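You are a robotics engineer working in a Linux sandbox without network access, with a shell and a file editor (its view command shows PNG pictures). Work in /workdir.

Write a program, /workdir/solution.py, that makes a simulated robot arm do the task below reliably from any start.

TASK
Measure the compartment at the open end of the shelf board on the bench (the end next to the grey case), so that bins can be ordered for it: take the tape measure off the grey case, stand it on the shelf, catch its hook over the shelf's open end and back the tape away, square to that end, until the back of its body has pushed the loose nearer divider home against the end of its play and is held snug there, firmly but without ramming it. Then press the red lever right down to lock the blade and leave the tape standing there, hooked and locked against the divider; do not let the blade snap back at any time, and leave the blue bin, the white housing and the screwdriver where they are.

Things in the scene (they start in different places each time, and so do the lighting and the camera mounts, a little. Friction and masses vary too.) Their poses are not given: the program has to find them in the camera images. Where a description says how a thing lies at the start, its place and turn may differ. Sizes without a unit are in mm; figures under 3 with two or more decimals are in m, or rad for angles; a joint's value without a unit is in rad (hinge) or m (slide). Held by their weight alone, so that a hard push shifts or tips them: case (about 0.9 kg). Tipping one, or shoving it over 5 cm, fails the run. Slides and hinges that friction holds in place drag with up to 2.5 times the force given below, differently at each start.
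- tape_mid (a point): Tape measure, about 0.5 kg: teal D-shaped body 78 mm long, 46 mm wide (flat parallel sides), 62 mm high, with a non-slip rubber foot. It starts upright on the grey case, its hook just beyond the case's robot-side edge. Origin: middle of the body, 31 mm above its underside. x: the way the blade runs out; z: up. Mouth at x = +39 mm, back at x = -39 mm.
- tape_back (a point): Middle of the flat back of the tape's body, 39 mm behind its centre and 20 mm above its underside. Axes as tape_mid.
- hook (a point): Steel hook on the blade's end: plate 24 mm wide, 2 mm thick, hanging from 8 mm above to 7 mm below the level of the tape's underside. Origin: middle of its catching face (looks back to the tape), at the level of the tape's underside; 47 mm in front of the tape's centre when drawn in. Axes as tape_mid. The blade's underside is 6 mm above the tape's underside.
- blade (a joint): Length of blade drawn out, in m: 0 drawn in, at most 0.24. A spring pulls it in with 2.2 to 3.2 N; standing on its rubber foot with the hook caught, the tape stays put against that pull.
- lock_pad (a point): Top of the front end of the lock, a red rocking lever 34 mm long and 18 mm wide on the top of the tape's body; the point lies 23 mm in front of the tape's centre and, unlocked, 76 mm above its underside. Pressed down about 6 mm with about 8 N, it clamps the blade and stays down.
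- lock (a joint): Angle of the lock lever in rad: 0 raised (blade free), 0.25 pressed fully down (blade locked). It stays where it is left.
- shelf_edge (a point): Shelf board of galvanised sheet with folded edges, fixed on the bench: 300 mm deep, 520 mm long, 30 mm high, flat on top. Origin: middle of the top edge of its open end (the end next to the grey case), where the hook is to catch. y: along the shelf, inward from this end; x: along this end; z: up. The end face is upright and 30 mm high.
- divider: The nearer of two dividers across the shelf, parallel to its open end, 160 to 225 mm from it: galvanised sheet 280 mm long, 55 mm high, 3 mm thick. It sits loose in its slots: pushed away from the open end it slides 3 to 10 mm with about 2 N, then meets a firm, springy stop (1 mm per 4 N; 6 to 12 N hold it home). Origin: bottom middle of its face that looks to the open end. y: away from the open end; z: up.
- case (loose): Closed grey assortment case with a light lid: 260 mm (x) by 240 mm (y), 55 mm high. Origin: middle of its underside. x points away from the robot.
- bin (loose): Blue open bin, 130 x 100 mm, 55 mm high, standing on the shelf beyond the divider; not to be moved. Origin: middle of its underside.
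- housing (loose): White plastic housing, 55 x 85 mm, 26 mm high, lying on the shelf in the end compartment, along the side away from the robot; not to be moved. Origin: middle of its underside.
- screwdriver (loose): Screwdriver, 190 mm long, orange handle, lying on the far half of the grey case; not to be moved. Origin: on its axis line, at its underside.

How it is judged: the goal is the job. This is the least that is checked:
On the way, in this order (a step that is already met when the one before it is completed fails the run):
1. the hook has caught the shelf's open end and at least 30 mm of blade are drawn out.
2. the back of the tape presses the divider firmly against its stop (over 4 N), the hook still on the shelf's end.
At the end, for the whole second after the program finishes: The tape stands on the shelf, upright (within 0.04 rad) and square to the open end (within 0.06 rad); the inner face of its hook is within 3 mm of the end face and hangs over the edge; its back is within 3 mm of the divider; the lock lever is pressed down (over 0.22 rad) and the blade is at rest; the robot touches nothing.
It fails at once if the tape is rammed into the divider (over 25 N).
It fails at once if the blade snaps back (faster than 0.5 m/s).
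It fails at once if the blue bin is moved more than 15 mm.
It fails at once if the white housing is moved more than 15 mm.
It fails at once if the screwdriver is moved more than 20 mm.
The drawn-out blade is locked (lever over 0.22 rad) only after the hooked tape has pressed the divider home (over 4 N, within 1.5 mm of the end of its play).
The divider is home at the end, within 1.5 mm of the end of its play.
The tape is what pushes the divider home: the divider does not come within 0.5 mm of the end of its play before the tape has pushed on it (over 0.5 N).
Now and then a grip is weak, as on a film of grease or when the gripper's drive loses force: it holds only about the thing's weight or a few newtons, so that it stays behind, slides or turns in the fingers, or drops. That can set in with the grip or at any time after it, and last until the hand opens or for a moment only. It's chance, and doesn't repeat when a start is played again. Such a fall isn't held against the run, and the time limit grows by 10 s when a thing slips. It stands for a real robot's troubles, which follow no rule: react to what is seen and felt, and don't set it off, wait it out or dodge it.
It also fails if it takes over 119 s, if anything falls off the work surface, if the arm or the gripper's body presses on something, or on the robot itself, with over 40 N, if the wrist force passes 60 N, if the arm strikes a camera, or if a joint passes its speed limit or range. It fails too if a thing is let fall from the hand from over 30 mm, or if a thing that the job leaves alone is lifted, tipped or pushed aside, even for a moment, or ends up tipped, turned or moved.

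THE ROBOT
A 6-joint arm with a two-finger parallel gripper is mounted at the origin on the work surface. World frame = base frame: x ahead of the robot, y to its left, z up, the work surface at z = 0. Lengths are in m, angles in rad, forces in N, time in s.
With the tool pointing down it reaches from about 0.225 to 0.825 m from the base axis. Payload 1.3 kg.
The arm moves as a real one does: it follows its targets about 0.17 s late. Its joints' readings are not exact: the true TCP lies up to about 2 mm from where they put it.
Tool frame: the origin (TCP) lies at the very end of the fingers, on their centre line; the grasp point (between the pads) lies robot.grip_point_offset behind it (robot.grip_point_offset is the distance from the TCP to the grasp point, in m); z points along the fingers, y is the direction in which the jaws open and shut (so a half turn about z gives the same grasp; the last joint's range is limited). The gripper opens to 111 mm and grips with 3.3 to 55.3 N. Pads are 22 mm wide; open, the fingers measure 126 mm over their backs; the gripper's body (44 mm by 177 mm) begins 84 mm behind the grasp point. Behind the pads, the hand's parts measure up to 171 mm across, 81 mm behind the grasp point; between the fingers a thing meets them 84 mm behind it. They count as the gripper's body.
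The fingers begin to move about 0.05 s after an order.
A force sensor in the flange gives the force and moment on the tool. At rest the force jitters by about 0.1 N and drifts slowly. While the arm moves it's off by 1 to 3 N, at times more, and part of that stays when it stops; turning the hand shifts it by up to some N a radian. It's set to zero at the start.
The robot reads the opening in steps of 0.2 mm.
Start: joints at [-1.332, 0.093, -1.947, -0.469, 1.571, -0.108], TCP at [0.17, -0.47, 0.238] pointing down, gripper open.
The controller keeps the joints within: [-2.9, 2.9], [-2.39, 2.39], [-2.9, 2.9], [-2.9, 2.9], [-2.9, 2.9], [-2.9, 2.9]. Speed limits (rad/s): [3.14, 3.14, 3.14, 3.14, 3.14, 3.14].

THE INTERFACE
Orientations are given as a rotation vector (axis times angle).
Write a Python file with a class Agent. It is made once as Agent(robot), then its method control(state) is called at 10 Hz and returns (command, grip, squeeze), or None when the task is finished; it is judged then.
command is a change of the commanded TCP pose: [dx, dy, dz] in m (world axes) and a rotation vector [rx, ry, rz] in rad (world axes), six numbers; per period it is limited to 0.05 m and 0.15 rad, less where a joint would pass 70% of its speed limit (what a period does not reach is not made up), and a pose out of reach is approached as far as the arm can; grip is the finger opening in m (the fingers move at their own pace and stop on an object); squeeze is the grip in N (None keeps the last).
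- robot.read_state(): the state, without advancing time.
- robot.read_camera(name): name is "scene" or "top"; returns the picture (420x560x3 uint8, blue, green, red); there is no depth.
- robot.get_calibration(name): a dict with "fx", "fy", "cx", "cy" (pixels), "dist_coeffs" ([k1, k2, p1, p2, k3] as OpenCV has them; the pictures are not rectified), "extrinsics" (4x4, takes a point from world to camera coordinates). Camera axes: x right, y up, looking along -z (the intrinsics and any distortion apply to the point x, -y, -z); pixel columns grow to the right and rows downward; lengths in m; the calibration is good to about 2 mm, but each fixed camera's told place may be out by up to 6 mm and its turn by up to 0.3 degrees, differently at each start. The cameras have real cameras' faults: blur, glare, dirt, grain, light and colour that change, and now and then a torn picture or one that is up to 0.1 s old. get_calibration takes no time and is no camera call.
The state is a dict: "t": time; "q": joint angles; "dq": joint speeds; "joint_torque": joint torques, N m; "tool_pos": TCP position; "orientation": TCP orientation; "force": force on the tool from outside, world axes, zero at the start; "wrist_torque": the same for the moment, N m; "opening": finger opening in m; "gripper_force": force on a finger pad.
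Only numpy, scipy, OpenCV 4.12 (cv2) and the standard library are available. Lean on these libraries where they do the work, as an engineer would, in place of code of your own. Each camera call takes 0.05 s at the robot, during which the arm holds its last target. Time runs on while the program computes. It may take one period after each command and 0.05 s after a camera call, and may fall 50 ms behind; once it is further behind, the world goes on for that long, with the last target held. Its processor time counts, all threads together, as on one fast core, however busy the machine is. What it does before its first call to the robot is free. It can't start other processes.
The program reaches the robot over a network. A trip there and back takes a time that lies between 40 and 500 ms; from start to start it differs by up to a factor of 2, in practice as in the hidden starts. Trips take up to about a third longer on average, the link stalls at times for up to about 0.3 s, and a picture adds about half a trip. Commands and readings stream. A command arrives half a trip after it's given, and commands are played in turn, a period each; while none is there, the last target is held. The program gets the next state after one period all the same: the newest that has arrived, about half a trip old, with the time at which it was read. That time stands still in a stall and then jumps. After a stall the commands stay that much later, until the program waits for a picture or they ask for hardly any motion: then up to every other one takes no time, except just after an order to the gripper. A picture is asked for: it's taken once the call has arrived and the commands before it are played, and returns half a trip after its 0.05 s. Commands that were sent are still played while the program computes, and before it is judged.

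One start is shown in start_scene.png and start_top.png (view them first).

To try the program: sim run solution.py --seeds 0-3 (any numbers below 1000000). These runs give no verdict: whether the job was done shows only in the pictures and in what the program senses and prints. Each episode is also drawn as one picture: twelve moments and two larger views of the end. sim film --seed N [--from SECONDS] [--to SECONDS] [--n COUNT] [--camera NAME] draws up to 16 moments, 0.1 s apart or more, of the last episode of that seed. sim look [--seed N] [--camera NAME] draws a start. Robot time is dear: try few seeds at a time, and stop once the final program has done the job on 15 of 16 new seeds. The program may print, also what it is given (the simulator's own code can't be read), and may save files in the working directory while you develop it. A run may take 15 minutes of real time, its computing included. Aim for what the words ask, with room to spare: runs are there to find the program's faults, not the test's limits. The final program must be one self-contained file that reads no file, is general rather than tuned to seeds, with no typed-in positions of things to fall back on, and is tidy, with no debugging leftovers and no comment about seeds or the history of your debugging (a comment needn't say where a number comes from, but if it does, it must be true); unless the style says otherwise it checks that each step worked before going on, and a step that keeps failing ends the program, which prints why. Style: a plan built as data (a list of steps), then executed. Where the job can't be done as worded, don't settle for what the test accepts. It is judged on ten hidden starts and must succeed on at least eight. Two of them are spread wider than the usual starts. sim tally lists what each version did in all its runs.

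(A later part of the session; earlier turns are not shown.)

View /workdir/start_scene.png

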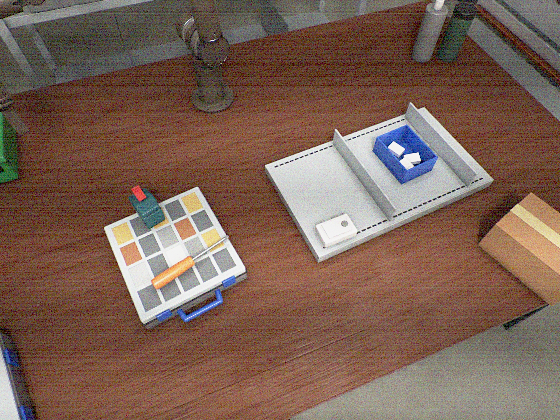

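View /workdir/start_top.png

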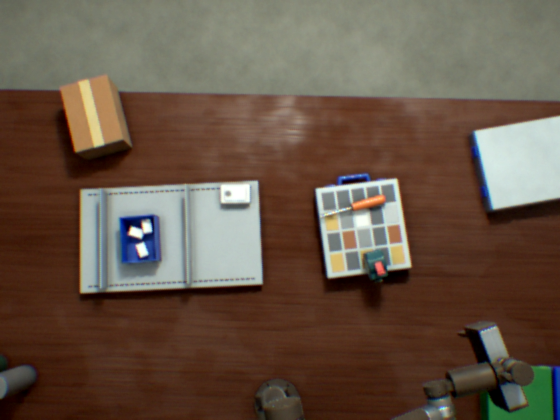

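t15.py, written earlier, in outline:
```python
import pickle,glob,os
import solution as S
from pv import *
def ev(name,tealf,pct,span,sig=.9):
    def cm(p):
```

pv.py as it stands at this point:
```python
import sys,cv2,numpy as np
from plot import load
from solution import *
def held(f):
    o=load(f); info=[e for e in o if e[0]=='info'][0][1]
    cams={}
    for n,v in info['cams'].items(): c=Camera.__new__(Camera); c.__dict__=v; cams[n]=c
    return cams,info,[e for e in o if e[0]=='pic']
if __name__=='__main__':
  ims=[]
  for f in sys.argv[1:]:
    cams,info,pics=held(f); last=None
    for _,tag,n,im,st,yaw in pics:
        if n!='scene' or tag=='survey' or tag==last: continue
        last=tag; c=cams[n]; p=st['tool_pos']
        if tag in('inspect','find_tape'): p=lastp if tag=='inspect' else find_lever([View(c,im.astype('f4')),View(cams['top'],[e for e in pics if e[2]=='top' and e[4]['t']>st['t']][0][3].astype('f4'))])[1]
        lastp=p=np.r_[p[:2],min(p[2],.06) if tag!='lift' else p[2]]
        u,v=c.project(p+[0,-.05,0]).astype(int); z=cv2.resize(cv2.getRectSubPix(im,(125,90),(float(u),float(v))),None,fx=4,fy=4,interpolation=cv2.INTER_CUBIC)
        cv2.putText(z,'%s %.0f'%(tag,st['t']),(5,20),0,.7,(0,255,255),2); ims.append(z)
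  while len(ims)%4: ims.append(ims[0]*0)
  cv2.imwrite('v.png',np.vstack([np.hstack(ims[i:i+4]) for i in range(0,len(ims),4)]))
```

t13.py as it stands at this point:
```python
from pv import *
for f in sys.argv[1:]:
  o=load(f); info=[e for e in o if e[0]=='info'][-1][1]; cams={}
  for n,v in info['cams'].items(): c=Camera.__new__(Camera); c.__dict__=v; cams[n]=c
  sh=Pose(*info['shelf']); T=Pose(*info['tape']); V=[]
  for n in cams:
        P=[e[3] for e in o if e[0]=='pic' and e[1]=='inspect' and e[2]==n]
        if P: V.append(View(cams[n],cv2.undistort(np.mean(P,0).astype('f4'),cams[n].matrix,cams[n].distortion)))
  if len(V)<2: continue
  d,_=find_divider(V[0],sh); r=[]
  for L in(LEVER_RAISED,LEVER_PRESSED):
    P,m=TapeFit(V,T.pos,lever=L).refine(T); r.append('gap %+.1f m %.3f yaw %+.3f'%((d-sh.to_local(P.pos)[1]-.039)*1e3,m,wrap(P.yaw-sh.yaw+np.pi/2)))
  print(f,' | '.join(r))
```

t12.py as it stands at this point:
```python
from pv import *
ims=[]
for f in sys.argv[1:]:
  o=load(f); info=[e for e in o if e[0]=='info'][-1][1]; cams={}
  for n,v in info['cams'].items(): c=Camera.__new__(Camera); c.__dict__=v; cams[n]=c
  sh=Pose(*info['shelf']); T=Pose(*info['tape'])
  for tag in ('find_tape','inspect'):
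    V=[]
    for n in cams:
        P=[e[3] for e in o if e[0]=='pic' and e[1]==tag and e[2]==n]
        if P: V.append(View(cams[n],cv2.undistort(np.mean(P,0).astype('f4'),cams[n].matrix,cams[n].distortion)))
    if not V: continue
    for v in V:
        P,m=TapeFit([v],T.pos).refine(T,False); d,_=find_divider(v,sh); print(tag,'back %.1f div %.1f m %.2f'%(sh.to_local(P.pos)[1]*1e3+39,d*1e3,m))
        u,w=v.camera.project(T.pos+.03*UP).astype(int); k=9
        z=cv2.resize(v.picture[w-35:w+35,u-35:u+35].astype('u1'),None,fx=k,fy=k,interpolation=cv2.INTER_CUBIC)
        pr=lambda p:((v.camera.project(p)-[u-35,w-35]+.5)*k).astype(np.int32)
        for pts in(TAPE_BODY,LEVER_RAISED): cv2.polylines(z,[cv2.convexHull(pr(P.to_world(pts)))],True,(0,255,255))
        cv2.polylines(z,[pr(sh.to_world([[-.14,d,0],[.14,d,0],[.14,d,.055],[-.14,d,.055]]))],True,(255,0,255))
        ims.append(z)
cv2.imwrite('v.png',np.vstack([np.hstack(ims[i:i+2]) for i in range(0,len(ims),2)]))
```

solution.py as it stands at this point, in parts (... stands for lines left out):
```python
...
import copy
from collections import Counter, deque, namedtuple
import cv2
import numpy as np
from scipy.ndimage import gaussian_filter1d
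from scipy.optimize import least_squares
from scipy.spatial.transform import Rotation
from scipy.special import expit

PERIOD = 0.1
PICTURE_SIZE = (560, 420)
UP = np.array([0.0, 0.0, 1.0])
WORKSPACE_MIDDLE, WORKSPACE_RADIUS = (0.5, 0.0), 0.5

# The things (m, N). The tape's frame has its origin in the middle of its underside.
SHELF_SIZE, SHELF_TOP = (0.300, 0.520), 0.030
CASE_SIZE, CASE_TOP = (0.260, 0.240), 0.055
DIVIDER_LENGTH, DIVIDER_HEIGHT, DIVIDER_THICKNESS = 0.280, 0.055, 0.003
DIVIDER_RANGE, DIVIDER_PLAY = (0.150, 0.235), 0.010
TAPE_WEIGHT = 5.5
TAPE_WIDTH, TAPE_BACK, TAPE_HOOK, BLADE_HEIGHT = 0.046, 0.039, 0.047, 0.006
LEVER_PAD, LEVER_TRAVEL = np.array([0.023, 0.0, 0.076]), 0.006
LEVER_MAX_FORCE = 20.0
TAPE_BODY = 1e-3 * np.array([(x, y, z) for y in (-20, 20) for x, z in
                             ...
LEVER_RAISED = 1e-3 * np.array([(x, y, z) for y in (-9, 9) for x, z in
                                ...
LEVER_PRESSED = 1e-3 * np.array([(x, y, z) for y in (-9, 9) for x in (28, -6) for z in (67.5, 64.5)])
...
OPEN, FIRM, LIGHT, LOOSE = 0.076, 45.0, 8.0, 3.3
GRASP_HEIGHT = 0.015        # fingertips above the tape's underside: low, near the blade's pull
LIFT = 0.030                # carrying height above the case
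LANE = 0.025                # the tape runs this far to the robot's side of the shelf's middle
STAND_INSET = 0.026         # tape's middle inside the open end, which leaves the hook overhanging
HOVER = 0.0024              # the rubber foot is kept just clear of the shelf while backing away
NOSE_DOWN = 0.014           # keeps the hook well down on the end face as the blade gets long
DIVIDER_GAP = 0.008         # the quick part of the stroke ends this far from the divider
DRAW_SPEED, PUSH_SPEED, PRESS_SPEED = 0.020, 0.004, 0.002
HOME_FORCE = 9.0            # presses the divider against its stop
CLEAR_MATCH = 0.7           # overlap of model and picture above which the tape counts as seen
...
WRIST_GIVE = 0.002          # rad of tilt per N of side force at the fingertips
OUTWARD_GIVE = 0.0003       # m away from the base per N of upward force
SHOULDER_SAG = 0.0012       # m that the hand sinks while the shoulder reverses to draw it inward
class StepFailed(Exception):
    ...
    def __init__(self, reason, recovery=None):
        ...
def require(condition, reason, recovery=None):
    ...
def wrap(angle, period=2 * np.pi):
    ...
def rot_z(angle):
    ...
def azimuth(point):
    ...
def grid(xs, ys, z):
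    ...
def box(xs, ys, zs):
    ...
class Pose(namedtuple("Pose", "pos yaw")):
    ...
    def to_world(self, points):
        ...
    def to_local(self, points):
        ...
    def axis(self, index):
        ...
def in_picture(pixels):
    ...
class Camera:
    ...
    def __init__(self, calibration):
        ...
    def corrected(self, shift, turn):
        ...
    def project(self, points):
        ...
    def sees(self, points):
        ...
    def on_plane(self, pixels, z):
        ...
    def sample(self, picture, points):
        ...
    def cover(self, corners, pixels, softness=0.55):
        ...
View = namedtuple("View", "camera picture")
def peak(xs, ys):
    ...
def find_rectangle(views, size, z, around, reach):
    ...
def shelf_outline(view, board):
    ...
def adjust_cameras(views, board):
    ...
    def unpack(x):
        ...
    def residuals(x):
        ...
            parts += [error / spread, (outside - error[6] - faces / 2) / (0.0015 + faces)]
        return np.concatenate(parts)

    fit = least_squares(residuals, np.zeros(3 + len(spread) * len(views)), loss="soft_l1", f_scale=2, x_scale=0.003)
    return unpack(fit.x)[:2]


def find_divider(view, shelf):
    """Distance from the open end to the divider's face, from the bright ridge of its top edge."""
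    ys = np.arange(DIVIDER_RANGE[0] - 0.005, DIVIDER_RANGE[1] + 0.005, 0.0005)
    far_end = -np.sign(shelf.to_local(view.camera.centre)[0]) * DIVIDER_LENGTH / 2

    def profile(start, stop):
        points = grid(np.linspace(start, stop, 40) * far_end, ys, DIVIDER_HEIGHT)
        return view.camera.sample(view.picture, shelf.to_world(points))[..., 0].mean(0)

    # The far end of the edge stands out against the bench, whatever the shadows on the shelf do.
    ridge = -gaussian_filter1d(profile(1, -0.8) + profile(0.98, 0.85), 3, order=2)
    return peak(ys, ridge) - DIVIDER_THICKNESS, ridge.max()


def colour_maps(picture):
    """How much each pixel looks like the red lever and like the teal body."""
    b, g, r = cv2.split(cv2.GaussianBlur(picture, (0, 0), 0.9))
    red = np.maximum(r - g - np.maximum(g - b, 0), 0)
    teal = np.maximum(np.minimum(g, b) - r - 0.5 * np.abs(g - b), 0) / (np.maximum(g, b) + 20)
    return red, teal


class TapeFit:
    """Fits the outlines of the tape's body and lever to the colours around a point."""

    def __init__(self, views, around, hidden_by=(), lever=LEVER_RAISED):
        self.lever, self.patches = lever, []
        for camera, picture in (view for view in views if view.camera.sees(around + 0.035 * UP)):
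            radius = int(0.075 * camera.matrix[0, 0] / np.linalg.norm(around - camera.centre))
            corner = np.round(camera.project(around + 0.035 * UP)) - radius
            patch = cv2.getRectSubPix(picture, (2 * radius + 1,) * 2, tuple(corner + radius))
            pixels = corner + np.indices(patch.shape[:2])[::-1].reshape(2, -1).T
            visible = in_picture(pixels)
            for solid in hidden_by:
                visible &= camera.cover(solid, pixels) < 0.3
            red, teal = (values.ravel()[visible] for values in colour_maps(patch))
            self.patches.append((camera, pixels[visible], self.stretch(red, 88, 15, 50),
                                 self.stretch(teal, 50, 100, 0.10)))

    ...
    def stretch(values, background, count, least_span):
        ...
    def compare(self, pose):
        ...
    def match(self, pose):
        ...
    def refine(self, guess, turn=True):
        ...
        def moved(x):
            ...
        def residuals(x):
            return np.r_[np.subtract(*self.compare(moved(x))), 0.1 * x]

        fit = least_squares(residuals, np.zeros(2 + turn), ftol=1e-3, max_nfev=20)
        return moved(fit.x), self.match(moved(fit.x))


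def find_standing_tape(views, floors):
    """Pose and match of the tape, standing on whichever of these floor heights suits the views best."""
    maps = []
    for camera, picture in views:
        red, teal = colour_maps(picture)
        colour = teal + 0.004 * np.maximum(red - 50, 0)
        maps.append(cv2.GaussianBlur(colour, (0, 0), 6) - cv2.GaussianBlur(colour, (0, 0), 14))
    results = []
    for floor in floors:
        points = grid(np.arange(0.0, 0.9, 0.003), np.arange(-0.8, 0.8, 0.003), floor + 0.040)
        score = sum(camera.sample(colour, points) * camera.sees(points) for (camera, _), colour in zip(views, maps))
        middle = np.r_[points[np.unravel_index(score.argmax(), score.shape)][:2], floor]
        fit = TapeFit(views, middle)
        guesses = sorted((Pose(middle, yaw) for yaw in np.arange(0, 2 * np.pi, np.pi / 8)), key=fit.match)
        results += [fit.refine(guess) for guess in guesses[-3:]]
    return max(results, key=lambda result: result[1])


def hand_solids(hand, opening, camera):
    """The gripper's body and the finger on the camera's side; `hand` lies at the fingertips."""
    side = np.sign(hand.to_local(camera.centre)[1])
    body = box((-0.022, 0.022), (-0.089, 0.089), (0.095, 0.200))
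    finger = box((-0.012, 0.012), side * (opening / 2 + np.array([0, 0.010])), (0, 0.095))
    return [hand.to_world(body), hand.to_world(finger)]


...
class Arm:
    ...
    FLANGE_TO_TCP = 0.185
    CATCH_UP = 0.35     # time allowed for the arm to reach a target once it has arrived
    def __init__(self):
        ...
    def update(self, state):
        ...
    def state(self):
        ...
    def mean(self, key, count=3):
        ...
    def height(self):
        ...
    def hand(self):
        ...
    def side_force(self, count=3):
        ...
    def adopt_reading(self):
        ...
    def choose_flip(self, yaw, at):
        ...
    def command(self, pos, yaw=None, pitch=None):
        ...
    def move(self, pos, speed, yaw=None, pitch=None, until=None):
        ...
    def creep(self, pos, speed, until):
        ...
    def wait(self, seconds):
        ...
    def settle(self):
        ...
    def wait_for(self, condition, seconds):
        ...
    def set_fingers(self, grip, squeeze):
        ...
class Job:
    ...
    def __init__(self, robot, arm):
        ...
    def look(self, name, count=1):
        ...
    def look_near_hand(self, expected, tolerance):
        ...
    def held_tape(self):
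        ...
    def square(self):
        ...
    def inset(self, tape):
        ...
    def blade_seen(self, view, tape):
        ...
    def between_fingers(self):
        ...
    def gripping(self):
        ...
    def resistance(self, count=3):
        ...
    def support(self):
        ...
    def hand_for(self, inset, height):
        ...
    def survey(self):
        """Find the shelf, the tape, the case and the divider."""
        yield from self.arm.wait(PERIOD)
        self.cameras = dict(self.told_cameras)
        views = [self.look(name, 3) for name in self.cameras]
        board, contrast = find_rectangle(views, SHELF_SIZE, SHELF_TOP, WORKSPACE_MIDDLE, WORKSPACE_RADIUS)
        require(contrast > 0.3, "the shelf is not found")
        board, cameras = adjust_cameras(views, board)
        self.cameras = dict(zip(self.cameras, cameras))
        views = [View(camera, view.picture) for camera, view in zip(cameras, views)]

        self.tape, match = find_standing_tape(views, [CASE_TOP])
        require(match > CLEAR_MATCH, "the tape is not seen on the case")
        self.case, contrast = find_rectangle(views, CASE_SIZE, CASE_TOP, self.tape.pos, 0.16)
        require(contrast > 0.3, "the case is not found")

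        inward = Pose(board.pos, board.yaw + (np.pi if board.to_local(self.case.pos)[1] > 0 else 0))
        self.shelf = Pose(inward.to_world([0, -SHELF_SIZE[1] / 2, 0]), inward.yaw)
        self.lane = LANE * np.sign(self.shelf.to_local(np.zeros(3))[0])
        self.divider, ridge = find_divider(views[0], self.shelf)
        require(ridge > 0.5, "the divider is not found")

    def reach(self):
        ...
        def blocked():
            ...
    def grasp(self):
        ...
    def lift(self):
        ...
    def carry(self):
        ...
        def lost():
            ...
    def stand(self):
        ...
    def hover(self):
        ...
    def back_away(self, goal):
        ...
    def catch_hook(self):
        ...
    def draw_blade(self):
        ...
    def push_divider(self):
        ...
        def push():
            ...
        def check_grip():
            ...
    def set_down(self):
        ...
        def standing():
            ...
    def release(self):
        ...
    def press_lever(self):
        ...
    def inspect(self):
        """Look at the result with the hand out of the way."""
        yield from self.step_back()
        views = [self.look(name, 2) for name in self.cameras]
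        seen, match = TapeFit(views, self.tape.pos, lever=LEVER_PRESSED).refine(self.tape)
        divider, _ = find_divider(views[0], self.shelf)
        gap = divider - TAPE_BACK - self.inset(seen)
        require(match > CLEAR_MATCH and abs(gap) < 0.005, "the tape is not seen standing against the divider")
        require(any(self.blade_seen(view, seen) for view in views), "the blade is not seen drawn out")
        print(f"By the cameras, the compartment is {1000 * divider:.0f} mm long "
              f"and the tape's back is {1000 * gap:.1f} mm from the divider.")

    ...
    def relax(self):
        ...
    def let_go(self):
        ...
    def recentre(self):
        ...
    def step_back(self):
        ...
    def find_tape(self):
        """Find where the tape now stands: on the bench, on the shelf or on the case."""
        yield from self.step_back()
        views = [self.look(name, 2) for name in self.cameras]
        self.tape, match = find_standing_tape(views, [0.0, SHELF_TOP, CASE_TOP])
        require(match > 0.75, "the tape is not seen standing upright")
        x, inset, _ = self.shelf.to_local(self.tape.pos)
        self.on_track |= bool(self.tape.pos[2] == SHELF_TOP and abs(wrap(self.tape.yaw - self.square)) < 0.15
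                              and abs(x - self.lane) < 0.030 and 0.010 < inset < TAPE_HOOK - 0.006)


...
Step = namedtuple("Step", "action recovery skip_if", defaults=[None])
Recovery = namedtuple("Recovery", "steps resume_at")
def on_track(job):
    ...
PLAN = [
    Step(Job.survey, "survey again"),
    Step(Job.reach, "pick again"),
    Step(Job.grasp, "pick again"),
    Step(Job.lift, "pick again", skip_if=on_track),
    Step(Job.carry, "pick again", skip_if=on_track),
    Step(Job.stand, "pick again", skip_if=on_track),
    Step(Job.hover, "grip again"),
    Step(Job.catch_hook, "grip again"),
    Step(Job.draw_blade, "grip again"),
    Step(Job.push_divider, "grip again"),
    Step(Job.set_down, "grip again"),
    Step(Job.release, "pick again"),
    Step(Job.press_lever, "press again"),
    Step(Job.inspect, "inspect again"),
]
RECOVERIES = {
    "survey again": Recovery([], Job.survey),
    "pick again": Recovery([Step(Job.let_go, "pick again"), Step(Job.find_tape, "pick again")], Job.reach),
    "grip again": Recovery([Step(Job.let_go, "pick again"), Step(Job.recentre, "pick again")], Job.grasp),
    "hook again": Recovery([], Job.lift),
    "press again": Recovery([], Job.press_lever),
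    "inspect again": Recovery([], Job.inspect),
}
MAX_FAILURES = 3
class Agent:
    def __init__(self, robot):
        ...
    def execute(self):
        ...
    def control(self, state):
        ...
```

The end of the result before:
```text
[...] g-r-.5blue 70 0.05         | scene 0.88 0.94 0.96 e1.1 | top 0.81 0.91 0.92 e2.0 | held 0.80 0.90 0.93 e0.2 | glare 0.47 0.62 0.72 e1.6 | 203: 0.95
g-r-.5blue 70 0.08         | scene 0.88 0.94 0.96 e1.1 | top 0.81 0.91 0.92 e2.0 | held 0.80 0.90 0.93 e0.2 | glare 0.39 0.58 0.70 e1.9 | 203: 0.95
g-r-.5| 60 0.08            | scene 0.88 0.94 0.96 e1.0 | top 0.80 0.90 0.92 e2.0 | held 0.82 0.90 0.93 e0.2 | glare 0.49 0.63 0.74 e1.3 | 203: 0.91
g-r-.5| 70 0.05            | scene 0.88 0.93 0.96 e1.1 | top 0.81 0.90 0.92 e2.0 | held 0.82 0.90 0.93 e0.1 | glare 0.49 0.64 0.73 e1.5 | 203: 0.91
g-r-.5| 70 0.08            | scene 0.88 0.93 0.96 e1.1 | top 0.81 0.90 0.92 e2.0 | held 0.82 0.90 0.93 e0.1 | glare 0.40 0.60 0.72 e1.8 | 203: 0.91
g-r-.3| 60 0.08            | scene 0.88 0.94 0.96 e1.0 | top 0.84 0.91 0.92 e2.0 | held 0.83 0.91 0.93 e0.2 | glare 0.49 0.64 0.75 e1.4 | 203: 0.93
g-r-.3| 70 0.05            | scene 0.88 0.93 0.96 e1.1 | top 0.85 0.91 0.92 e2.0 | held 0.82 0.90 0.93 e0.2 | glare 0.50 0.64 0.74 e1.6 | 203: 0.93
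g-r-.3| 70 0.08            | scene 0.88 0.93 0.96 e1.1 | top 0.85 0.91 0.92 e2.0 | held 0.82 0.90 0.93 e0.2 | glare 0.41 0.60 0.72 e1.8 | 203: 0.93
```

```bash
cd /workdir && cat > t16.py <<'E'
from t15 import *
G=lambda x,s:cv2.GaussianBlur(x,(0,0),s)
def cm(p):
    b,g,r=cv2.split(G(p,1.0)); return r-g-np.maximum(g-b,0),(g-r-2*np.maximum(abs(b-g)-.3*g,0))/(g+20)
def A(p):
    b,g,r=cv2.split(G(p,.9)); red=np.maximum(r-g-np.maximum(g-b,0),0); teal=np.maximum(np.minimum(g,b)-r-.5*abs(g-b),0)/(np.maximum(g,b)+20)
    c=teal+.004*np.maximum(red-50,0); return G(c,6)-G(c,14)
def B(p):
    red,_=cm(p); return G(red,2)-G(red,6)
def B2(p):
    red,_=cm(p); red=np.maximum(red,0); return G(red,2)-G(red,6)
def C(p):
    b,g,r=cv2.split(G(p,1.0)); red,teal=cm(p); x=np.maximum(red,np.minimum(r-g,0)); return G(x,2)-G(x,6)
def E(p):
    red,teal=cm(p); red=np.maximum(red,0); return np.maximum(G(red,2)-G(red,6),0)*(.02+G(np.maximum(teal,0),6))
S_=[d for d in D if d[4]]
for name,f,z in(('old',A,.04),('B',B,.069),('B2',B2,.069),('C',C,.069),('E',E,.069)):
    R=[];err=[];R1=[]
    for a,b in zip(S_[::2],S_[1::2]):
        P=grid(np.arange(0,.9,.003),np.arange(-.8,.8,.003),.055+z); ss=[v.camera.sample(f(v.picture),P)*v.camera.sees(P) for v in(a[1],b[1])]; s=sum(ss)
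        L=a[2].to_world([.0105,0,0]); near=np.linalg.norm(P[...,:2]-L[:2],axis=-1)<.05
        R.append(s[~near].max()/s[near].max()); R1.append(max(x[~near].max()/x[near].max() for x in ss)); i=np.unravel_index((s*near).argmax(),s.shape); err.append(np.linalg.norm(P[i][:2]-L[:2])*1e3)
    print(name,'distractor ratio',np.sort(R)[-5:],'single cam',np.sort(R1)[-4:],'err',np.sort(err)[-3:])
print('divider, scene vs top')
for a,b in zip(S_[::2],S_[1::2]): print(a[0],*['%.1f r%.1f'%(d*1e3,r) for d,r in(find_divider(x[1],x[4]) for x in(a,b))],end=' | ')
E
python3 t16.py
```

```text
old distractor ratio [0.75 0.82 0.89 0.9  0.92] single cam [0.99 0.99 1.01 3.31] err [38.11 40.01 41.88]
B distractor ratio [0.43 0.49 0.53 0.57 0.58] single cam [0.8  0.96 0.97 1.2 ] err [7.79 8.54 8.77]
B2 distractor ratio [0.25 0.25 0.25 0.26 0.31] single cam [0.46 0.47 0.47 0.51] err [5.59 5.74 5.83]
C distractor ratio [0.28 0.28 0.29 0.33 0.33] single cam [0.5  0.57 0.57 0.64] err [7.79 8.54 8.77]
E distractor ratio [0.09 0.09 0.11 0.11 0.14] single cam [0.2  0.22 0.37 0.39] err [11.61 11.71 11.86]
divider, scene vs top
000/s 214.7 r5.7 215.7 r1.2 | 001/s 182.6 r3.0 186.6 r1.1 | 002/s 200.4 r7.1 201.2 r1.2 | 003/s 184.6 r6.2 185.4 r1.2 | 004/s 182.1 r4.5 182.4 r1.1 | 005/s 181.1 r6.1 180.1 r1.2 | 006/s 196.5 r2.7 196.9 r1.3 | 007/s 213.4 r4.0 214.4 r1.0 | 008/s 185.0 r4.3 182.9 r1.1 | 009/s 215.7 r6.6 213.3 r0.7 | 013/s 212.4 r6.5 213.5 r1.0 | 018751/s 203.9 r4.6 203.5 r1.6 | 026177/s 171.6 r5.9 173.2 r0.8 | 055063/s 202.5 r3.6 205.1 r1.3 | 094083/s 172.0 r5.0 171.4 r1.6 | 154609/s 179.4 r4.7 180.7 r1.2 | 191406/s 177.0 r3.9 177.9 r0.5 | 221937/s 181.8 r5.4 182.3 r1.9 | 243470/s 196.4 r4.8 195.8 r1.3 | 280125/s 167.9 r4.0 169.6 r1.7 | 297777/s 174.7 r5.6 176.7 r0.7 | 369322/s 206.5 r6.2 208.4 r1.2 | 377626/s 200.9 r4.4 200.4 r0.7 | 401644/s 195.2 r6.4 142.0 r1.7 | 577941/s 210.4 r1.2 211.1 r1.4 | 593252/s 199.2 r3.2 200.1 r1.1 | 634805/s 175.1 r2.9 176.5 r1.4 | 649545/s 209.2 r2.7 210.5 r0.8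 | 675285/s 182.9 r5.2 182.8 r1.0 | 769818/s 191.0 r5.7 193.8 r1.4 | 813739/s 203.7 r4.7 203.4 r1.3 | 841799/s 178.0 r5.3 179.0 r1.1 | 868610/s 196.1 r3.2 197.0 r1.2 | 964089/s 209.4 r3.7 211.9 r0.7 | 982449/s 177.4 r3.2 177.8 r0.9 |
```

```bash
cd /workdir && python3 - <<'E'
s=open('solution.py').read()
def rep(a,b,n=1):
    global s
    assert s.count(a)==n,(a,s.count(a))
    s=s.replace(a,b)
i=s.index("def find_divider"); j=s.index("class TapeFit")
s=s[:i]+'''def find_divider(views, shelf):
    """Distance from the open end to the divider's face, from the bright ridge of its top edge."""
    ys = np.arange(DIVIDER_RANGE[0] - 0.005, DIVIDER_RANGE[1] + 0.005, 0.0005)
    profile = np.zeros_like(ys)
    for camera, picture in views:
        far_end = -np.sign(shelf.to_local(camera.centre)[0]) * DIVIDER_LENGTH / 2
        # The far end of the edge stands out against the bench, whatever the shadows on the shelf do.
        for stretch in ((1, -0.8), (0.98, 0.85)):
            points = grid(np.linspace(*stretch, 40) * far_end, ys, DIVIDER_HEIGHT)
            profile += camera.sample(picture, shelf.to_world(points))[..., 0].mean(0)
    ridge = -gaussian_filter1d(profile, 3, order=2)
    return peak(ys, ridge) - DIVIDER_THICKNESS, ridge.max()


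def colour_maps(picture):
    """How much each pixel looks like the red lever and like the teal body (but not strong blue or green)."""
    b, g, r = cv2.split(cv2.GaussianBlur(picture, (0, 0), 1.0))
    red = np.maximum(r - g - np.maximum(g - b, 0), 0)
    teal = (g - r - 2 * np.maximum(np.abs(b - g) - 0.3 * g, 0)) / (g + 20)
    return red, teal


'''+s[j:]
rep("self.stretch(teal, 50, 100, 0.10)","self.stretch(teal, 60, 100, 0.07)")
i=s.index("def find_standing_tape"); j=s.index("def hand_solids")
s=s[:i]+'''def find_standing_tape(views, floors):
    """Pose and match of the tape, standing on whichever of these floor heights suits the views best.

    The lever is the small red spot on which the cameras agree; the body is then turned about it.
    """
    reds = [colour_maps(view.picture)[0] for view in views]
    spots = [cv2.GaussianBlur(red, (0, 0), 2) - cv2.GaussianBlur(red, (0, 0), 6) for red in reds]
    lever, results = LEVER_RAISED.mean(0), []
    axis = np.arange(-WORKSPACE_RADIUS, WORKSPACE_RADIUS, 0.003)
    for floor in floors:
        points = grid(axis, axis, floor + lever[2]) + [*WORKSPACE_MIDDLE, 0]
        score = sum(camera.sample(spot, points) * camera.sees(points) for (camera, _), spot in zip(views, spots))
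        found = points[np.unravel_index(score.argmax(), score.shape)]
        guesses = [Pose(found - rot_z(yaw) @ lever, yaw) for yaw in np.arange(0, 2 * np.pi, np.pi / 8)]
        guess = max(guesses, key=TapeFit(views, found - lever[2] * UP).match)
        pose, match = TapeFit(views, guess.pos).refine(guess)
        results.append((Pose(np.r_[pose.pos[:2], floor], pose.yaw), match))
    return max(results, key=lambda result: result[1])


'''+s[j:]
rep("WORKSPACE_MIDDLE, WORKSPACE_RADIUS = (0.5, 0.0), 0.5","WORKSPACE_MIDDLE, WORKSPACE_RADIUS = (0.5, 0.0), 0.75")
rep("WORKSPACE_MIDDLE, WORKSPACE_RADIUS)\n","WORKSPACE_MIDDLE, WORKSPACE_RADIUS - SHELF_SIZE[1] / 2)\n")
rep("find_divider(views[0], self.shelf)","find_divider(views, self.shelf)",2)
rep("require(match > 0.75, \"the tape is not seen standing upright\")","require(match > CLEAR_MATCH, \"the tape is not seen standing upright\")")
open('solution.py','w').write(s)
E
sed -i 's/find_divider(V\[0\],sh)/find_divider(V,sh)/' t13.py; sed -i 's/find_divider(v,sh)/find_divider([v],sh)/' t12.py
time python3 t14.py; python3 t13.py log/[d-l]_*; python3 - <<'E'
import sys,glob,time; sys.path.insert(0,'/workdir')
from pv import *
for f in sorted(glob.glob('log/[g-l]_*.pkl')):
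    cams,info,P=held(f); F=[e for e in P if e[1]=='find_tape']
    for i in range(0,len(F),4):
        v=[View(cams[e[2]],e[3].astype('f4')) for e in(F[i],F[i+2])]; t=time.process_time()
        print(f,[(np.round(r[0].pos*1e3).tolist(),round(float(r[0].yaw),2),round(float(r[1]),2)) for r in [find_standing_tape(v,[z]) for z in(0,.03,.055)]],round(time.process_time()-t,2))
E
```

View /workdir/v.png

```text
g000     [ 465.4 -294. ] 3.05 m0.95 0.96[1.3 0.2] 0.94[-1.7 -0.4] rect ['0.97', '0.86'] div ['214.8 r6.8'] wrong 0.76 
g001     [ 510.7 -238.4] 2.76 m0.94 0.96[-0.9  0.5] 0.94[ 1.7 -1.3] rect ['0.93', '0.88'] div ['182.8 r3.1'] wrong 0.80 
g002     [ 514.  -281.9] 3.06 m0.94 0.98[ 0.3 -0.9] 0.93[-0.4  3.2] rect ['0.97', '0.93'] div ['200.5 r8.2'] wrong 0.79 
g003     [ 425.  -308.3] 3.07 m0.94 0.97[-0.3 -0.9] 0.93[0.3 2.5] rect ['0.97', '0.94'] div ['184.7 r7.2'] wrong 0.79 
g004     [ 468.3 -243.5] 3.17 m0.94 0.96[-0.5  0.5] 0.92[ 0.7 -1.3] rect ['0.99', '0.89'] div ['182.2 r5.5'] wrong 0.80 
g005     [ 412.2 -402.2] 3.41 m0.95 0.98[-0.5  0.6] 0.93[ 0.5 -1.8] rect ['0.97', '0.87'] div ['181.0 r7.2'] wrong 0.81 
g006     [ 496.7 -482.4] 3.55 m0.96 0.98[ 0.2 -0.2] 0.92[-0.5  0.7] rect ['0.99', '0.88'] div ['196.6 r4.0'] wrong 0.80 
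g007     [ 384.  -257.8] 3.07 m0.95 0.98[ 1.1 -0.4] 0.91[-1.1  1.2] rect ['0.97', '0.91'] div ['213.6 r4.9'] wrong 0.75 
g008     [ 380.7 -395.6] 3.11 m0.86 0.88[ 0.6 -1.6] 0.90[-0.9  4.2] rect ['1.00', '0.80'] div ['184.7 r5.0'] wrong 0.68 
g009     [ 456.8 -377.9] 3.44 m0.96 0.98[-0.  -0.5] 0.93[0.1 1.7] rect ['0.93', '0.87'] div ['215.6 r7.0'] wrong 0.77 
g013     [ 471.  -400.7] 3.26 m0.95 0.98[ 0.5 -0.6] 0.93[-0.8  2.2] rect ['0.95', '0.86'] div ['212.5 r7.3'] wrong 0.78 
g018751  [ 475.8 -292.1] 3.52 m0.91 0.96[-0.2 -1.2] 0.90[0.8 3.7] rect ['0.98', '0.80'] div ['203.8 r6.2'] wrong 0.68 
g026177  [ 459.8 -323. ] 3.17 m0.96 0.97[0.8 0.1] 0.93[-1.1 -0.2] rect ['0.97', '0.91'] div ['171.8 r6.5'] wrong 0.78 
g055063  [ 455.6 -304.4] 2.99 m0.95 0.98[-0.5  0.4] 0.93[ 0.7 -1. ] rect ['0.95', '0.87'] div ['202.7 r4.2'] wrong 0.81 
g094083  [ 453.4 -315.2] 3.43 m0.95 0.97[-0.3 -0.1] 0.92[0.4 0.9] rect ['0.99', '0.84'] div ['171.8 r6.5'] wrong 0.75 
g154609  [ 456.1 -336.9] 2.88 m0.95 0.97[-0.2 -0.9] 0.94[-0.2  2.1] rect ['0.98', '0.90'] div ['179.7 r5.6'] wrong 0.81 
g191406  [ 482.8 -420.9] 3.41 m0.94 0.97[ 1.4 -0.1] 0.91[-2.   0.9] rect ['0.98', '0.89'] div ['177.0 r4.4'] wrong 0.76 
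g221937  [ 500.9 -424.9] 3.53 m0.91 0.93[ 1.9 -0. ] 0.92[-2.4  0.8] rect ['0.98', '0.85'] div ['181.9 r7.3'] wrong 0.71 
g243470  [ 501.3 -287. ] 3.49 m0.95 0.97[-0.   0.4] 0.94[-0.1 -1. ] rect ['0.92', '0.81'] div ['196.3 r6.0'] wrong 0.79 
g280125  [ 526.7 -367.4] 3.13 m0.95 0.98[-0.8 -0.7] 0.94[1.3 2. ] rect ['0.94', '0.95'] div ['168.3 r5.0'] wrong 0.84 
g297777  [ 539.1 -288.6] 3.29 m0.86 0.97[1.5 0.6] 0.72[-3.5 -1.8] rect ['0.87', '0.89'] div ['174.9 r5.8'] wrong 0.72 
g369322  [ 402.8 -315. ] 3.29 m0.95 0.98[ 0.3 -0.4] 0.92[-0.3  1.1] rect ['0.98', '0.86'] div ['206.6 r6.9'] wrong 0.77 
g377626  [ 454.  -156.3] 2.96 m0.89 0.90[ 2.1 -0.6] 0.92[-1.9  1.2] rect ['0.99', '0.89'] div ['200.9 r5.1'] wrong 0.71 
g401644  [ 478.3 -276.3] 3.00 m0.95 0.97[ 1.2 -0.2] 0.93[-1.6  0.9] rect ['0.94', '0.89'] div ['195.2 r7.9'] wrong 0.76 
g577941  [ 497.7 -244.7] 3.09 m0.94 0.95[1.3 0.2] 0.93[-1.6 -0.2] rect ['0.95', '0.91'] div ['210.6 r2.5'] wrong 0.76 
g593252  [ 435.7 -374.6] 3.43 m0.93 0.97[ 2.2 -0.3] 0.93[-2.2  1.1] rect ['0.97', '0.86'] div ['199.3 r4.2'] wrong 0.70 
g634805  [ 498.3 -397. ] 3.44 m0.95 0.97[0.3 0.5] 0.93[-0.6 -1.6] rect ['0.89', '0.91'] div ['175.5 r4.2'] wrong 0.80 
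g649545  [ 474.9 -278.4] 3.27 m0.95 0.97[-0.3 -0.4] 0.94[0.4 1.1] rect ['0.98', '0.93'] div ['209.5 r3.3'] wrong 0.78 
g675285  [ 523.9 -311.1] 3.15 m0.92 0.94[0.  0.5] 0.92[ 0.2 -1.6] rect ['0.94', '0.90'] div ['182.9 r6.2'] wrong 0.79 
g769818  [ 503.9 -389.8] 3.03 m0.93 0.95[1.2 0.3] 0.92[-1.8 -0.4] rect ['0.95', '0.86'] div ['191.1 r6.4'] wrong 0.75 
g813739  [ 419.9 -346. ] 3.45 m0.94 0.96[ 1.4 -0.5] 0.91[-1.6  1.4] rect ['0.97', '0.85'] div ['203.7 r6.0'] wrong 0.71 
g841799  [ 513.8 -328. ] 3.70 m0.91 0.95[ 1.1 -1.3] 0.93[-0.9  4. ] rect ['0.94', '0.87'] div ['178.1 r6.3'] wrong 0.67 
g868610  [ 477.4 -221.3] 3.26 m0.95 0.97[ 0.6 -0.1] 0.93[-0.7  0.1] rect ['1.00', '0.91'] div ['196.2 r4.3'] wrong 0.74 
g964089  [ 502.2 -214.1] 2.73 m0.95 0.97[0.2 0.1] 0.93[-0.3 -0.1] rect ['0.91', '0.86'] div ['209.6 r4.0'] wrong 0.79 
g982449  [ 387.  -264.3] 2.95 m0.91 0.94[ 1.9 -0.1] 0.90[-1.8  0.9] rect ['0.98', '0.84'] div ['177.5 r4.0'] wrong 0.72 
log/d_9621.pkl gap +1.2 m 0.892 yaw +0.032 | gap +0.4 m 0.902 yaw -0.010
log/e_9463.pkl gap +1.9 m 0.906 yaw +0.011 | gap +0.8 m 0.931 yaw -0.019
log/f_1191.pkl gap +0.8 m 0.924 yaw +0.042 | gap +0.0 m 0.943 yaw +0.003
log/f_4702.pkl gap +2.2 m 0.909 yaw +0.038 | gap +1.2 m 0.933 yaw +0.004
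log/f_5621.pkl gap +2.2 m 0.940 yaw +0.047 | gap +1.5 m 0.950 yaw +0.007
log/f_6272.pkl gap +0.1 m 0.919 yaw +0.030 | gap -0.6 m 0.940 yaw -0.001
log/g_1191.pkl gap +0.6 m 0.925 yaw +0.047 | gap -0.2 m 0.944 yaw +0.005
log/g_5621.pkl gap +1.7 m 0.934 yaw +0.035 | gap +1.0 m 0.947 yaw -0.004
log/g_6272.pkl gap +0.4 m 0.917 yaw +0.040 | gap -0.5 m 0.938 yaw +0.006
log/h_3324.pkl gap +1.5 m 0.919 yaw +0.021 | gap +0.6 m 0.944 yaw -0.013
log/h_5792.pkl gap +1.6 m 0.941 yaw +0.024 | gap +0.8 m 0.952 yaw -0.019
log/i_1191.pkl gap +0.6 m 0.918 yaw +0.037 | gap -0.2 m 0.942 yaw +0.005
log/j_3252.pkl gap +1.9 m 0.915 yaw +0.042 | gap +0.9 m 0.932 yaw +0.001
log/k_3252.pkl gap +3.2 m 0.906 yaw +0.026 | gap +2.2 m 0.924 yaw -0.012
log/l_3252.pkl gap +1.6 m 0.915 yaw -0.003 | gap +0.7 m 0.932 yaw -0.038
log/g_1191.pkl [([455.0, -251.0, 0.0], -0.0, 0.52), ([461.0, -246.0, 30.0], 3.13, 0.79), ([468.0, -243.0, 55.0], 3.14, 0.95)] 1.57
log/g_6272.pkl [([528.0, -123.0, 0.0], 3.5, 0.93), ([533.0, -124.0, 30.0], 3.4, 0.73), ([527.0, -121.0, 55.0], 3.18, 0.5)] 1.76
log/h_5792.pkl [([445.0, -395.0, 0.0], 0.01, 0.49), ([447.0, -384.0, 30.0], 3.39, 0.78), ([460.0, -377.0, 55.0], 3.43, 0.95)] 1.68
log/i_1191.pkl [([454.0, -251.0, 0.0], 0.02, 0.52), ([461.0, -247.0, 30.0], 3.15, 0.8), ([468.0, -243.0, 55.0], 3.15, 0.94)] 1.6
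log/k_3252.pkl [([595.0, 131.0, 0.0], 4.67, 0.57), ([592.0, 127.0, 30.0], 4.57, 0.92), ([595.0, 120.0, 55.0], 4.64, 0.67)] 1.86
log/l_3252.pkl [([597.0, 131.0, 0.0], 4.64, 0.58), ([593.0, 127.0, 30.0], 4.57, 0.92), ([597.0, 121.0, 55.0], 4.67, 0.68)] 2.06
log/l_3252.pkl [([592.0, 131.0, 0.0], 4.67, 0.59), ([590.0, 127.0, 30.0], 4.51, 0.93), ([595.0, 121.0, 55.0], 4.46, 0.67)] 2.2

real	0m34.019s
user	1m8.555s
sys	0m2.870s
```

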